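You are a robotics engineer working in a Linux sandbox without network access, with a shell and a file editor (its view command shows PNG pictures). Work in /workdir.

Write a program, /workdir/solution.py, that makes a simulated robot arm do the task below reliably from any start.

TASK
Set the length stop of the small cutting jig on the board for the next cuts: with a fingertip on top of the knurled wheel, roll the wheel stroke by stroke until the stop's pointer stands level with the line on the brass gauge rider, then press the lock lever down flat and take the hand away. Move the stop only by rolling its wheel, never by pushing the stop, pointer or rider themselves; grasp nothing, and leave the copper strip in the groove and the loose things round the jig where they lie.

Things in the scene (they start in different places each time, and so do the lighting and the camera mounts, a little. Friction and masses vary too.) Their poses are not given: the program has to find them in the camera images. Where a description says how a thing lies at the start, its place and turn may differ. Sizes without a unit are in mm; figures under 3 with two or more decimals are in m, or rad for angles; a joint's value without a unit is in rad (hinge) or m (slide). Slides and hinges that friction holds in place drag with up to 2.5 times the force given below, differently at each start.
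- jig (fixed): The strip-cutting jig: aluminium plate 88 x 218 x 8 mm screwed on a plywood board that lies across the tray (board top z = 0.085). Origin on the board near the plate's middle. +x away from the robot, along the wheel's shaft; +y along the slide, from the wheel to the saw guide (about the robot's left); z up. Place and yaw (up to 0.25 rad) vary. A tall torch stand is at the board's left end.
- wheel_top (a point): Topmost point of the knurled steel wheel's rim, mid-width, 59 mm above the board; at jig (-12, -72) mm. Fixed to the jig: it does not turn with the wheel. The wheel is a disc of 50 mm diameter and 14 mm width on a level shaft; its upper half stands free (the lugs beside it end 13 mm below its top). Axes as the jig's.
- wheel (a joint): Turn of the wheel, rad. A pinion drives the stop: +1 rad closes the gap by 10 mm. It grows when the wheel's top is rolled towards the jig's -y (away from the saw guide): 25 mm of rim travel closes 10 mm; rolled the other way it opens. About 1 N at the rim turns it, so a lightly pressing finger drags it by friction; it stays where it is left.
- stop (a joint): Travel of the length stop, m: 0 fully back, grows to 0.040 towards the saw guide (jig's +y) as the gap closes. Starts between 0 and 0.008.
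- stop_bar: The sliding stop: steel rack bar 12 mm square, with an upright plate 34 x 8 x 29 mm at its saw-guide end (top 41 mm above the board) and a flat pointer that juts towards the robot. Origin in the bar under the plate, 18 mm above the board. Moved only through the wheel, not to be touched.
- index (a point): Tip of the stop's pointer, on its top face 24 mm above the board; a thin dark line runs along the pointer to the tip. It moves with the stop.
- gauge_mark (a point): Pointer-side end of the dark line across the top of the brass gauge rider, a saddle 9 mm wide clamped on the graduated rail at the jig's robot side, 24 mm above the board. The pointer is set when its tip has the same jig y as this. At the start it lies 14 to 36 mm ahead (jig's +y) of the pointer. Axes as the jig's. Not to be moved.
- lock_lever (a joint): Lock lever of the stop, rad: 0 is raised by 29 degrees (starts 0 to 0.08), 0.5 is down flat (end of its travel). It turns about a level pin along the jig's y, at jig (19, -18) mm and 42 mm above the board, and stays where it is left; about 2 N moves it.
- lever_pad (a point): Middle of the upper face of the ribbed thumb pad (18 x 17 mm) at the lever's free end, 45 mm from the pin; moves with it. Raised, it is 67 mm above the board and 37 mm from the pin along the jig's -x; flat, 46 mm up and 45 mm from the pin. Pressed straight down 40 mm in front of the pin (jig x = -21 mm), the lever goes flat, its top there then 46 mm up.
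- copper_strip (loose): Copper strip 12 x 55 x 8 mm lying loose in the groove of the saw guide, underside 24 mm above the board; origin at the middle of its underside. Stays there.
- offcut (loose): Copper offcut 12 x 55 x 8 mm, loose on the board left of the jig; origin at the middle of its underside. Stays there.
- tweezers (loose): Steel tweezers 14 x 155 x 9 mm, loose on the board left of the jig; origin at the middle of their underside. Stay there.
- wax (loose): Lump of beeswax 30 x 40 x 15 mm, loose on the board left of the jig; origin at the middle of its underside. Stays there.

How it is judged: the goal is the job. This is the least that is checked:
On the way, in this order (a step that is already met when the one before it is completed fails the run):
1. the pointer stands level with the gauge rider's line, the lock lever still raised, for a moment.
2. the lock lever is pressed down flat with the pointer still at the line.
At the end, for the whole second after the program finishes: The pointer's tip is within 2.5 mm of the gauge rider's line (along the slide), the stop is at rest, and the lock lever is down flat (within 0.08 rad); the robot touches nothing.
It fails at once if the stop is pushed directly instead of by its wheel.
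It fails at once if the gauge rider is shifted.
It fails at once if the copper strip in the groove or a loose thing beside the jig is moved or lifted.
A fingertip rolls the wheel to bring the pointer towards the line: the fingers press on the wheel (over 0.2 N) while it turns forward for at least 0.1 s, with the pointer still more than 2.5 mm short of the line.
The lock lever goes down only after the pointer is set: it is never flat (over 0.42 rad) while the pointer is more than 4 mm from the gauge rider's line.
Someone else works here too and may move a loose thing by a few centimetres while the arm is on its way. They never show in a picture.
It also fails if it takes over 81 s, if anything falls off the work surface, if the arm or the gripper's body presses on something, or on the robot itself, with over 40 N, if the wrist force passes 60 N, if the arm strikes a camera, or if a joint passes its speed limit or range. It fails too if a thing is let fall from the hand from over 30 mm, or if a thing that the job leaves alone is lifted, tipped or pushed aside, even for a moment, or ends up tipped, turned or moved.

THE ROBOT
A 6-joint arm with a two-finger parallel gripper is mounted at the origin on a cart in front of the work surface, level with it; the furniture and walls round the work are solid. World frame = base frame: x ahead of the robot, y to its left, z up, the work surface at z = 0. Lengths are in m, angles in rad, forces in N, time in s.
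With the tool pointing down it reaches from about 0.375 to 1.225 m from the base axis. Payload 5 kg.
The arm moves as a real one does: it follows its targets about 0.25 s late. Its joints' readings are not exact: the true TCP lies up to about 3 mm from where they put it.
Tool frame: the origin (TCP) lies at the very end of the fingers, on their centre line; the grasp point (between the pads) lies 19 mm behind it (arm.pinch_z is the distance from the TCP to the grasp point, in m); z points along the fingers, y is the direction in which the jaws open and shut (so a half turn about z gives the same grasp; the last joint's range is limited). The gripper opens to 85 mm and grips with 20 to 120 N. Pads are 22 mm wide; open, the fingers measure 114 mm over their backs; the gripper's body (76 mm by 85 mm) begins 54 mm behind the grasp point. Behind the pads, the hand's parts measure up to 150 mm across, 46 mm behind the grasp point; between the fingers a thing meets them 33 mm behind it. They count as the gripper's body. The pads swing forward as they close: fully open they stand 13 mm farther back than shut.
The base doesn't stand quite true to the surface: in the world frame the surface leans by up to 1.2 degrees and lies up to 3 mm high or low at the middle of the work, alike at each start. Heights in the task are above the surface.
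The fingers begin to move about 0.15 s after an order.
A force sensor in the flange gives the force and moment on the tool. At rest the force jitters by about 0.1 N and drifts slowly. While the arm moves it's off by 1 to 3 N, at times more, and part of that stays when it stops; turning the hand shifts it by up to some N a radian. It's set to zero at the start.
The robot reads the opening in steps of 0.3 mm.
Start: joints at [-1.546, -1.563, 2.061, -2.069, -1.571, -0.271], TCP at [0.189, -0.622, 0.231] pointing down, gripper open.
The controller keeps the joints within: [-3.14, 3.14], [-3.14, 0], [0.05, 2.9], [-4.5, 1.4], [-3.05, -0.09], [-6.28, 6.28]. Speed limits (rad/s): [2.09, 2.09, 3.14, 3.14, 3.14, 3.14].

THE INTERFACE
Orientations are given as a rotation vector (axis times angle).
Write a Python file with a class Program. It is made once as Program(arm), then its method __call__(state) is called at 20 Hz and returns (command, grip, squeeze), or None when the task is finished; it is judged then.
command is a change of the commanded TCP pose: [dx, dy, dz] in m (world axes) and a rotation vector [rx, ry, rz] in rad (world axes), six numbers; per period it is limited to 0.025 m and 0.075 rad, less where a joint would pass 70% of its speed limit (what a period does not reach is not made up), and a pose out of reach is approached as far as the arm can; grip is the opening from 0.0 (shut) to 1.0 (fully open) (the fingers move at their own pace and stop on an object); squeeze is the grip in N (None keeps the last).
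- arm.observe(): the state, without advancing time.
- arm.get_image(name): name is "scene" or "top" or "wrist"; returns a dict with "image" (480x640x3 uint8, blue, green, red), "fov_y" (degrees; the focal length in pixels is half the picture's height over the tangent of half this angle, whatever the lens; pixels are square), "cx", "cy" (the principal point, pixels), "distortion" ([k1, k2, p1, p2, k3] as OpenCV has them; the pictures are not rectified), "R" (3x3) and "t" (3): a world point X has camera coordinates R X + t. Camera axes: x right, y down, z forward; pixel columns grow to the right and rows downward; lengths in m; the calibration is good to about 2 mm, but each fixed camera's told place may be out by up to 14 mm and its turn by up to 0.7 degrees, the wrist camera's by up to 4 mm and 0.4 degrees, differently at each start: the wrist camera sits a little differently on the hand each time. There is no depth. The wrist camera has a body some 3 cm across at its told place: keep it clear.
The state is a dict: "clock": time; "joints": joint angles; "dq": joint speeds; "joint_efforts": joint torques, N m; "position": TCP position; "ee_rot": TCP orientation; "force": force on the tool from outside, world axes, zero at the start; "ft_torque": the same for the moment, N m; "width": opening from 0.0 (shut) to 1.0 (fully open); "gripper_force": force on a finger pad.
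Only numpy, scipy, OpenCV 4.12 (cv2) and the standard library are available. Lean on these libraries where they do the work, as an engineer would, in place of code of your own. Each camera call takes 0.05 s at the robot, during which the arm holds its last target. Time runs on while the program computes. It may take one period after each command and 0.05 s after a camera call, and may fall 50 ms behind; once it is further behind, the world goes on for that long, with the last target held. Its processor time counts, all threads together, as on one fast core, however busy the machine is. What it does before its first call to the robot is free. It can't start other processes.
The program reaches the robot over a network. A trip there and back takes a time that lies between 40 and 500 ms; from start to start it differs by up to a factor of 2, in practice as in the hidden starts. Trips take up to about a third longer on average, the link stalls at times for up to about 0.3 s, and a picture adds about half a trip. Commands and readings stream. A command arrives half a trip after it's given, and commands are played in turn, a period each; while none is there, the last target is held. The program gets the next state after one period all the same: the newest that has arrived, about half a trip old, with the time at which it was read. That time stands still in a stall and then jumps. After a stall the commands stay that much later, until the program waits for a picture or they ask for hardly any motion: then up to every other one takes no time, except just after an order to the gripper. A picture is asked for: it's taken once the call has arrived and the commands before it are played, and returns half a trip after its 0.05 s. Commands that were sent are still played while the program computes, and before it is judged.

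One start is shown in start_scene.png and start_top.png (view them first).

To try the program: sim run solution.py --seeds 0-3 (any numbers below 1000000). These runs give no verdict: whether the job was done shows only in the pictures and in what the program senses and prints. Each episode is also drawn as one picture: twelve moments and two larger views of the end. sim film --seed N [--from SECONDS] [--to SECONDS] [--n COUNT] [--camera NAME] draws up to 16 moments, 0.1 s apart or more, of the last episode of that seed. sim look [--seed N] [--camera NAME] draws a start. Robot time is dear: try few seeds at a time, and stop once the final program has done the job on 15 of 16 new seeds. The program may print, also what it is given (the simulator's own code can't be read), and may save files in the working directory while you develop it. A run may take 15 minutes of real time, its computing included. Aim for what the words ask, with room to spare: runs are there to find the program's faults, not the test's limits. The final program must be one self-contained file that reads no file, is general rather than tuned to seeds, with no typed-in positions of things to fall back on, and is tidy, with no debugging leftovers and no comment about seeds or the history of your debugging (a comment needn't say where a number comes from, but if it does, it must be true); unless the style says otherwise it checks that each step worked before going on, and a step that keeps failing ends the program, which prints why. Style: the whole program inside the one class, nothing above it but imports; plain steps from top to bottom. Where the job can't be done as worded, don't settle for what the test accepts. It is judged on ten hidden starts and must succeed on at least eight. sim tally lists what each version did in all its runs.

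View /workdir/start_scene.png

View /workdir/start_top.png

```bash
cd /workdir; ls -la; sim --help; sim run --help; sim look --help; sim film --help; nproc; python3 -V
```

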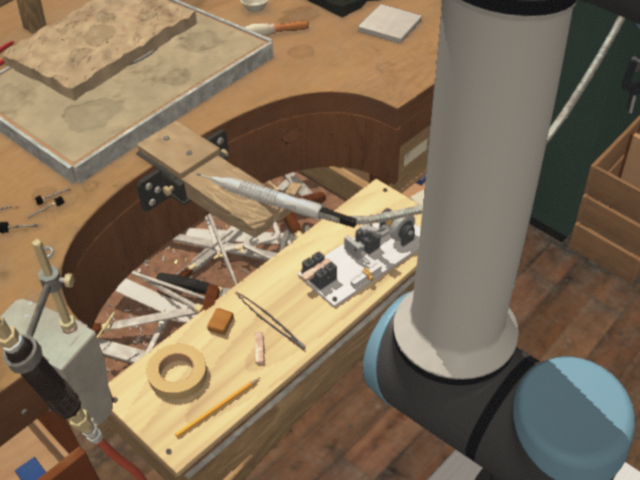

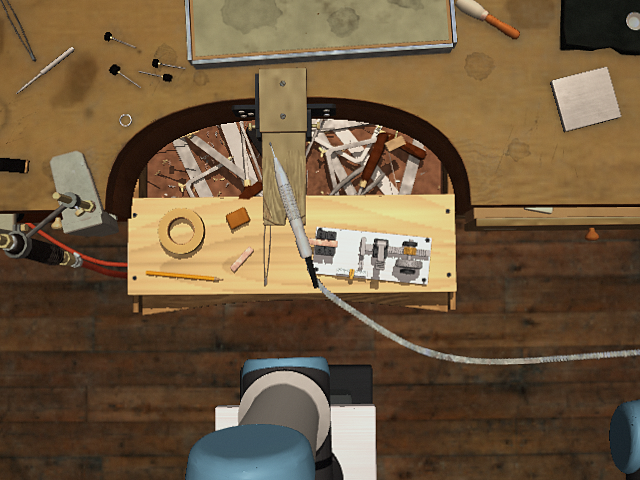

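```text
total 896
drwxr-xr-x  3 agent agent   4096 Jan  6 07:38 .
drwxr-xr-x 23 root  root    4096 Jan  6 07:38 ..
drwxr-xr-x  2 agent agent   4096 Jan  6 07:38 pics
-rw-r--r--  1 agent agent 436469 Jan  1  1970 start_scene.png
-rw-r--r--  1 agent agent 466836 Jan  1  1970 start_top.png
usage: sim [-h] {run,look,film,tally} ...

positional arguments:
  {run,look,film,tally}

options:
  -h, --help            show this help message and exit
usage: sim run [-h] [--seeds SEEDS] [--film] program

positional arguments:
  program

options:
  -h, --help     show this help message and exit
  --seeds SEEDS
  --film
usage: sim look [-h] [--seed SEED] [--camera CAMERA]

options:
  -h, --help       show this help message and exit
  --seed SEED
  --camera CAMERA
usage: sim film [-h] [--seed SEED] [--from START] [--to STOP] [--n N]
                [--camera CAMERA]

options:
  -h, --help       show this help message and exit
  --seed SEED
  --from START
  --to STOP
  --n N
  --camera CAMERA
4
Python 3.13.15
```

```bash
cd /workdir; for s in 0 1 2 3; do sim look --seed $s --camera top; done; sim look --seed 0 --camera wrist; sim look --seed 1; ls pics; sim tally
```

```text
picture: /workdir/pics/look_1.png
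picture: /workdir/pics/look_2.png
picture: /workdir/pics/look_3.png
picture: /workdir/pics/look_4.png
picture: /workdir/pics/look_5.png
picture: /workdir/pics/look_6.png
look_1.png
look_2.png
look_3.png
look_4.png
look_5.png
look_6.png
no runs yet
```

```bash
cd /workdir; python3 -c "
import cv2,numpy as np
im=[cv2.imread(f'pics/look_{i}.png') for i in range(1,7)]
print([i.shape for i in im])
cv2.imwrite('m.png',np.vstack([np.hstack(im[0:2]),np.hstack(im[2:4]),np.hstack(im[4:6])]))"
```

View /workdir/m.png

```text
[(480, 640, 3), (480, 640, 3), (480, 640, 3), (480, 640, 3), (480, 640, 3), (480, 640, 3)]
```

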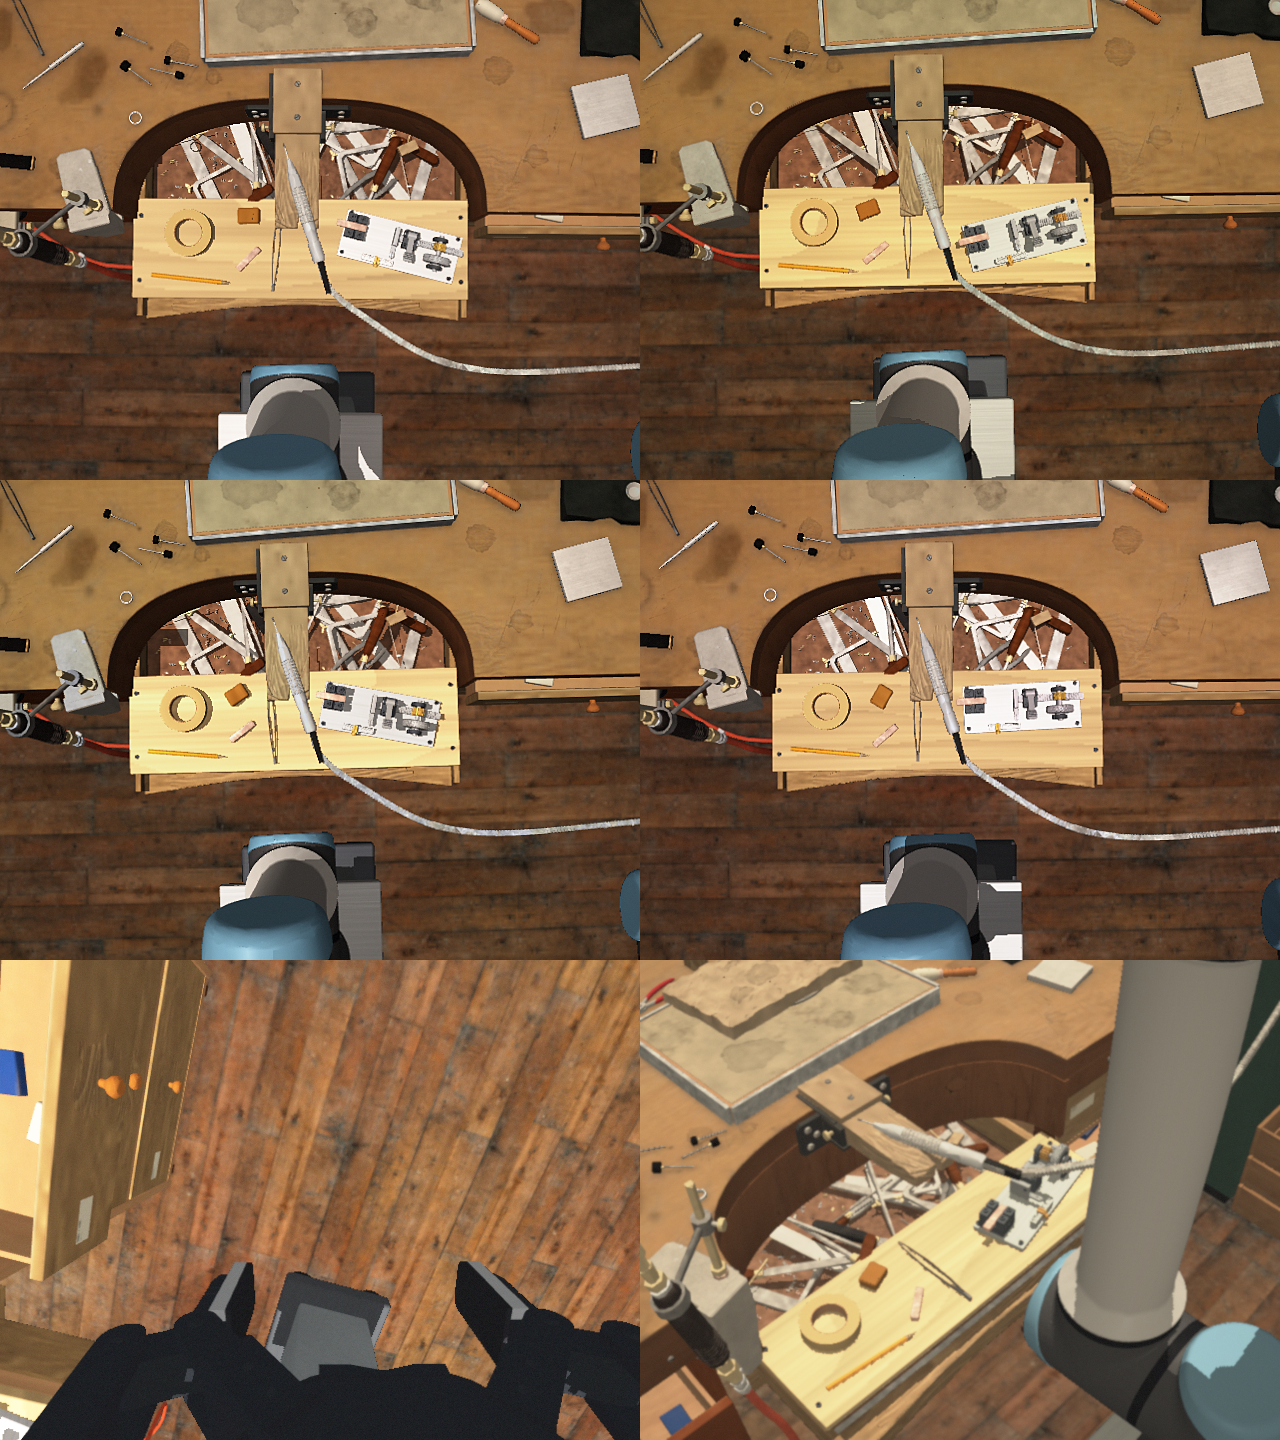

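```bash
cd /workdir; mkdir -p d; cat > p0.py <<'E'
import numpy as np, pickle, time
class Program:
    def __init__(s, arm):
        s.arm=arm
    def __call__(s, st):
        print(st, [a for a in dir(s.arm) if a[0]!='_'], s.arm.pinch_z)
        o={}
        for n in ['scene','top','wrist']:
            o[n]=s.arm.get_image(n); print(n,{k:v for k,v in o[n].items() if k!='image'}, s.arm.observe()['clock'])
        o['st']=st
        pickle.dump(o,open('/workdir/d/p0.pkl','wb'))
        return None
E
sim run p0.py --seeds 0
```

```text
seed 0: ran (1.77 s)
  peaks (forces smoothed over 0.04 s; joint_speed as a share of its limit): {'wrist_N': 0.04, 'joint_speed': 0.0}
  printed:
    {'clock': 0.0, 'joints': array([-1.54602563, -1.56331407,  2.06124898, -2.0687903 , -1.57080011,
           -0.27106655]), 'dq': array([ 0.00109706, -0.00073697, -0.00238054, -0.00082003, -0.00246653,
            0.00016536]), 'joint_efforts': array([ 7.47385336e-02, -4.25423137e+01, -4.12728588e+01, -4.13065932e+00,
           -2.25422717e-02,  1.18997536e-02]), 'position': array([ 0.18945702, -0.62176584,  0.23132335]), 'ee_rot': array([ 2.52453957e+00, -1.86975854e+00,  5.23627991e-05]), 'force': array([0., 0., 0.]), 'ft_torque': array([-5.61362173e-05, -7.89854512e-04,  4.77791209e-04]), 'gripper_force': 0.0, 'width': 1.0016861826697891} ['PlanningError', 'get_image', 'observe', 'pinch_z'] 0.0187
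    scene {'fov_y': 33.63877102852442, 'cx': 324.9907639442472, 'cy': 240.92584906298933, 'distortion': array([-0.27731288,  0.        ,  0.        ,  0.        ,  0.        ]), 'R': array([[-0.74297299, -0.66907141, -0.01829172],
           [-0.4724784 ,  0.54363074, -0.69370727],
           [ 0.47408364, -0.50676332, -0.72002475]]), 't': array([0.27409651, 0.35863792, 1.0105535 ])} 0.1167
    top {'fov_y': 35.587988314498695, 'cx': 328.2802648019593, 'cy': 241.19208322662985, 'distortion': array([-0.06225911,  0.        ,  0.        ,  0.        ,  0.        ]), 'R': array([[-0.00304577, -0.99993478,  0.01100679],
           [-0.99762509,  0.00228098, -0.06884018],
           [ 0.06881059, -0.01119033, -0.99756698]]), 't': array([-0.05024936,  0.49216792,  1.43919414])} 0.2667
    wrist {'fov_y': 70.7829271303093, 'cx': 319.7527305805247, 'cy': 241.8544835141358, 'distortion': array([-0.01085885,  0.        ,  0.        ,  0.        ,  0.        ]), 'R': array([[-9.56896275e-01, -2.90429815e-01,  2.05850247e-04],
           [-2.79551621e-01,  9.21246952e-01,  2.70471706e-01],
           [-7.87426865e-02,  2.58755823e-01, -9.62727902e-01]]), 't': array([0.01366543, 0.59068558, 0.55472459])} 0.4417
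1 run
```

```bash
cd /workdir; cat > u.py <<'E'
import numpy as np, cv2, pickle
from scipy.spatial.transform import Rotation as Rot
np.set_printoptions(precision=4,suppress=True,linewidth=150)
def K(c):
    f=240/np.tan(np.radians(c['fov_y'])/2); return np.array([[f,0,c['cx']],[0,f,c['cy']],[0,0,1]])
def ray(c,p):
    q=cv2.undistortPoints(np.array([[p]],float),K(c),c['distortion'])[0,0]
    d=c['R'].T@np.r_[q,1]; return -c['R'].T@c['t'], d/np.linalg.norm(d)
def onz(c,p,z):
    o,d=ray(c,p); return o+d*(z-o[2])/d[2]
def tri(cs,ps):
    A=np.zeros((3,3));b=np.zeros(3)
    for c,p in zip(cs,ps):
        o,d=ray(c,p);M=np.eye(3)-np.outer(d,d);A+=M;b+=M@o
    X=np.linalg.solve(A,b)
    return X,[np.linalg.norm(np.cross(X-ray(c,p)[0],ray(c,p)[1])) for c,p in zip(cs,ps)]
def proj(c,X):
    return cv2.projectPoints(np.array(X,float).reshape(-1,3),cv2.Rodrigues(c['R'])[0],c['t'],K(c),c['distortion'])[0][:,0]
E
python3 -c "
from u import *
o=pickle.load(open('d/p0.pkl','rb'))
for n in ['scene','top','wrist']: print(n,-o[n]['R'].T@o[n]['t'])
Rt=Rot.from_rotvec(o['st']['ee_rot']).as_matrix();c=o['wrist']
print(Rt,Rt.T@(-c['R'].T@c['t']-o['st']['position']),Rt.T@c['R'].T,sep='\n')
cv2.imwrite('m.png',np.hstack([cv2.resize(o[n]['image'],None,fx=1.5,fy=1.5) for n in ['scene','top']]))
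cv2.imwrite('m2.png',cv2.resize(o['top']['image'][180:320,300:500],None,fx=6,fy=6,interpolation=cv2.INTER_CUBIC))
"
```

View /workdir/m.png

View /workdir/m2.png

```text
scene [-0.106   0.5005  0.9814]
top [ 0.3918 -0.0353  1.4701]
wrist [ 0.2219 -0.6837  0.3743]
[[ 0.2915 -0.9566 -0.    ]
 [-0.9566 -0.2915 -0.0001]
 [ 0.0001  0.     -1.    ]]
[ 0.0687 -0.0129 -0.143 ]
[[-0.0012 -0.9627 -0.2705]
 [ 1.     -0.0012 -0.0001]
 [-0.0002 -0.2705  0.9627]]
```

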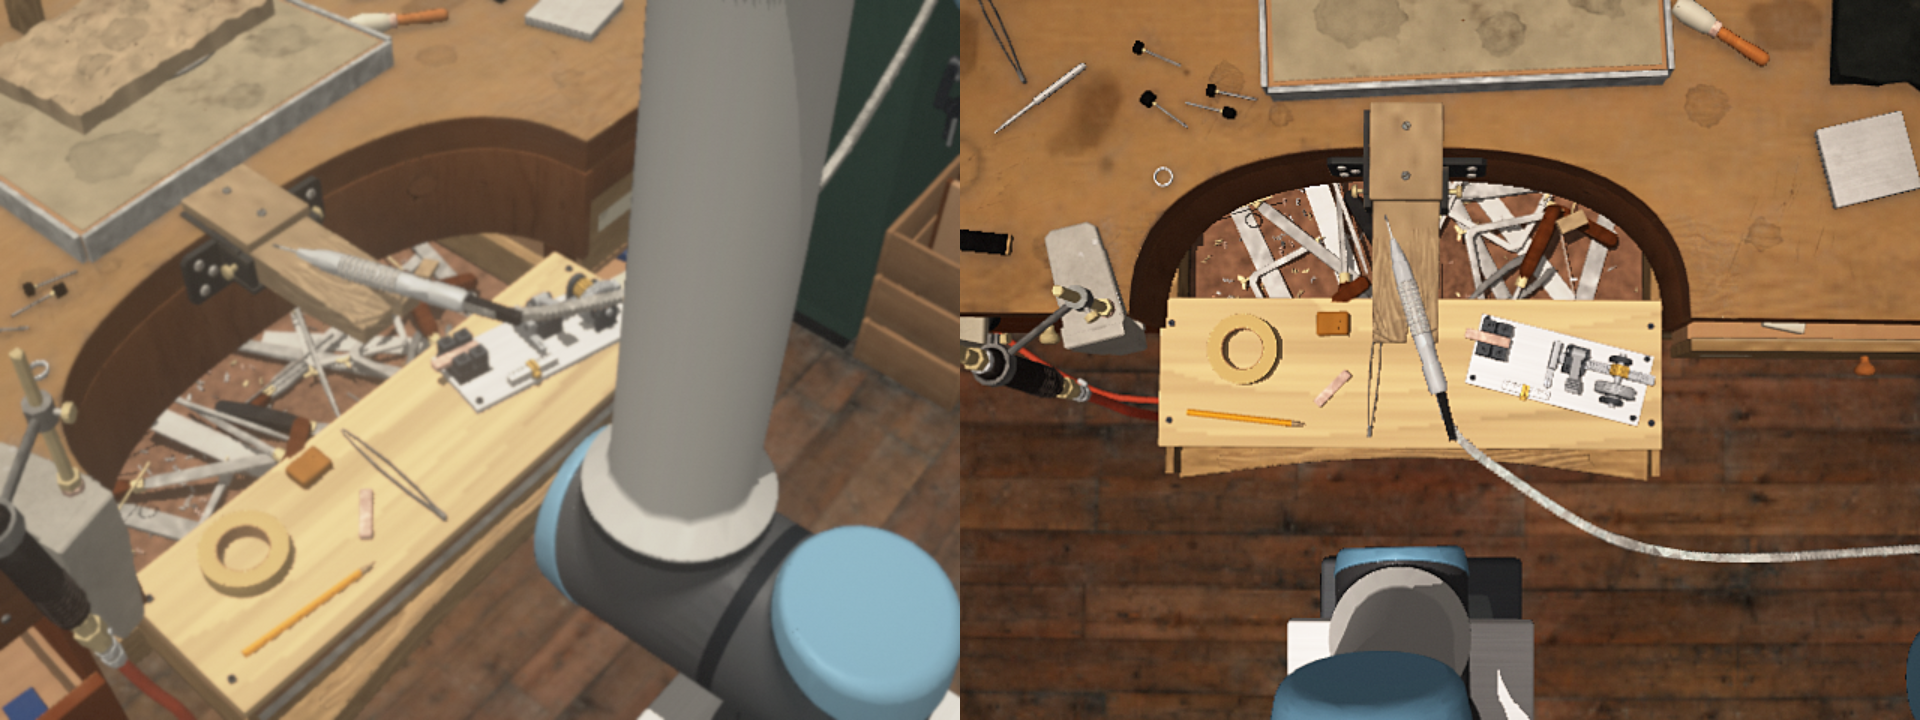

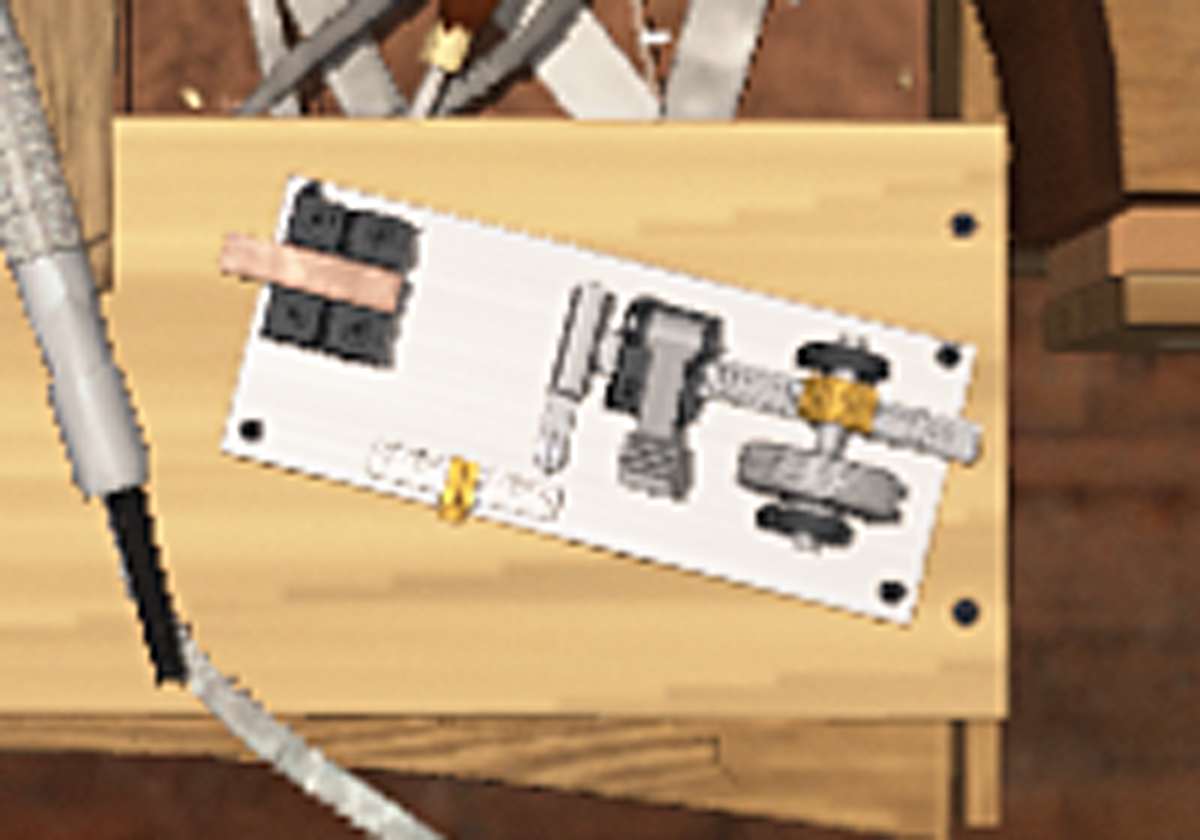

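```bash
cd /workdir; python3 -c "
from u import *
o=pickle.load(open('d/p0.pkl','rb'));S,T=o['scene'],o['top']
def t(n,a,b): print(n,tri([S,T],[np.array(a)/1.5,(np.array(b)-[960,0])/1.5]))
t('tip',(275,246),(1386,216))
t('blackstart',(467,298),(1441,393))
t('blackend',(522,318),(1453,438))
t('pinscrew',(262,212),(1406,175))
t('pin corner',(358,345),(1374,342))
t('screw',(479,400),(1472,377))
t('bench corner',(590,140),(1690,318))
t('torch',(18,355),(1058,292))
t('boardscrew',(231,679),(1169,420))
# cable
cab=np.array([(1453,438),(1500,473),(1550,508),(1600,535),(1650,551),(1700,557),(1750,558),(1800,556),(1850,553),(1915,549)],float)
cab=np.array([cab[i]+(cab[i+1]-cab[i])*k/20 for i in range(len(cab)-1) for k in range(20)])
for p in [(560,312),(620,295),(825,175),(870,110),(900,58),(930,5)]:
    r=[tri([S,T],[np.array(p)/1.5,(c-[960,0])/1.5]) for c in cab]
    print(p,min(r,key=lambda x:x[1][0]))
for p in [(292,177),(975,346),(910,625),(222,449),(250,430),(891,592),(948,355)]:
    print(onz(T,np.array(p)/6+[300,180]-.42,0.093))
"
```

```text
tip (array([0.6293, 0.017 , 0.2596]), [np.float64(0.008418907757887095), np.float64(0.008418907757887091)])
blackstart (array([ 0.4352, -0.0419,  0.268 ]), [np.float64(0.008133214444306421), np.float64(0.008133214444306343)])
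blackend (array([ 0.3856, -0.0556,  0.2648]), [np.float64(0.009878476478164838), np.float64(0.009878476478164836)])
pinscrew (array([ 0.6737, -0.0049,  0.2645]), [np.float64(0.008348132256752804), np.float64(0.008348132256752733)])
pin corner (array([0.4961, 0.0341, 0.2271]), [np.float64(0.005271517828997268), np.float64(0.005271517828997304)])
screw (array([ 0.4624, -0.0807,  0.0821]), [np.float64(0.008357059328595429), np.float64(0.008357059328595502)])
bench corner (array([ 0.5159, -0.3161,  0.2521]), [np.float64(0.009780680072535528), np.float64(0.009780680072535443)])
torch (array([0.5271, 0.3201, 0.4162]), [np.float64(0.00817034436952227), np.float64(0.008170344369522376)])
boardscrew (array([0.4116, 0.2975, 0.0691]), [np.float64(0.007460313954695624), np.float64(0.007460313954695593)])
(560, 312) (array([ 0.3607, -0.0923,  0.2613]), [np.float64(0.00036876596044502436), np.float64(0.00036876596044486525)])
(620, 295) (array([ 0.3291, -0.1366,  0.2699]), [np.float64(0.00037519738436758764), np.float64(0.0003751973843674681)])
(825, 175) (array([ 0.2668, -0.3834,  0.2953]), [np.float64(0.0001567667175412081), np.float64(0.00015676671754129396)])
(870, 110) (array([ 0.2741, -0.4849,  0.3189]), [np.float64(7.625755130348519e-05), np.float64(7.625755130354532e-05)])
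(900, 58) (array([ 0.2723, -0.5064,  0.3721]), [np.float64(0.010313862682082996), np.float64(0.010313862682083046)])
(930, 5) (array([ 0.2634, -0.4851,  0.4453]), [np.float64(0.02842378870798771), np.float64(0.028423788707987736)])
[ 0.5463 -0.0879  0.093 ]
[ 0.4936 -0.2988  0.093 ]
[ 0.4076 -0.2774  0.093 ]
[ 0.4623 -0.0659  0.093 ]
[ 0.4682 -0.0746  0.093 ]
[ 0.4177 -0.2717  0.093 ]
[ 0.4908 -0.2904  0.093 ]
```

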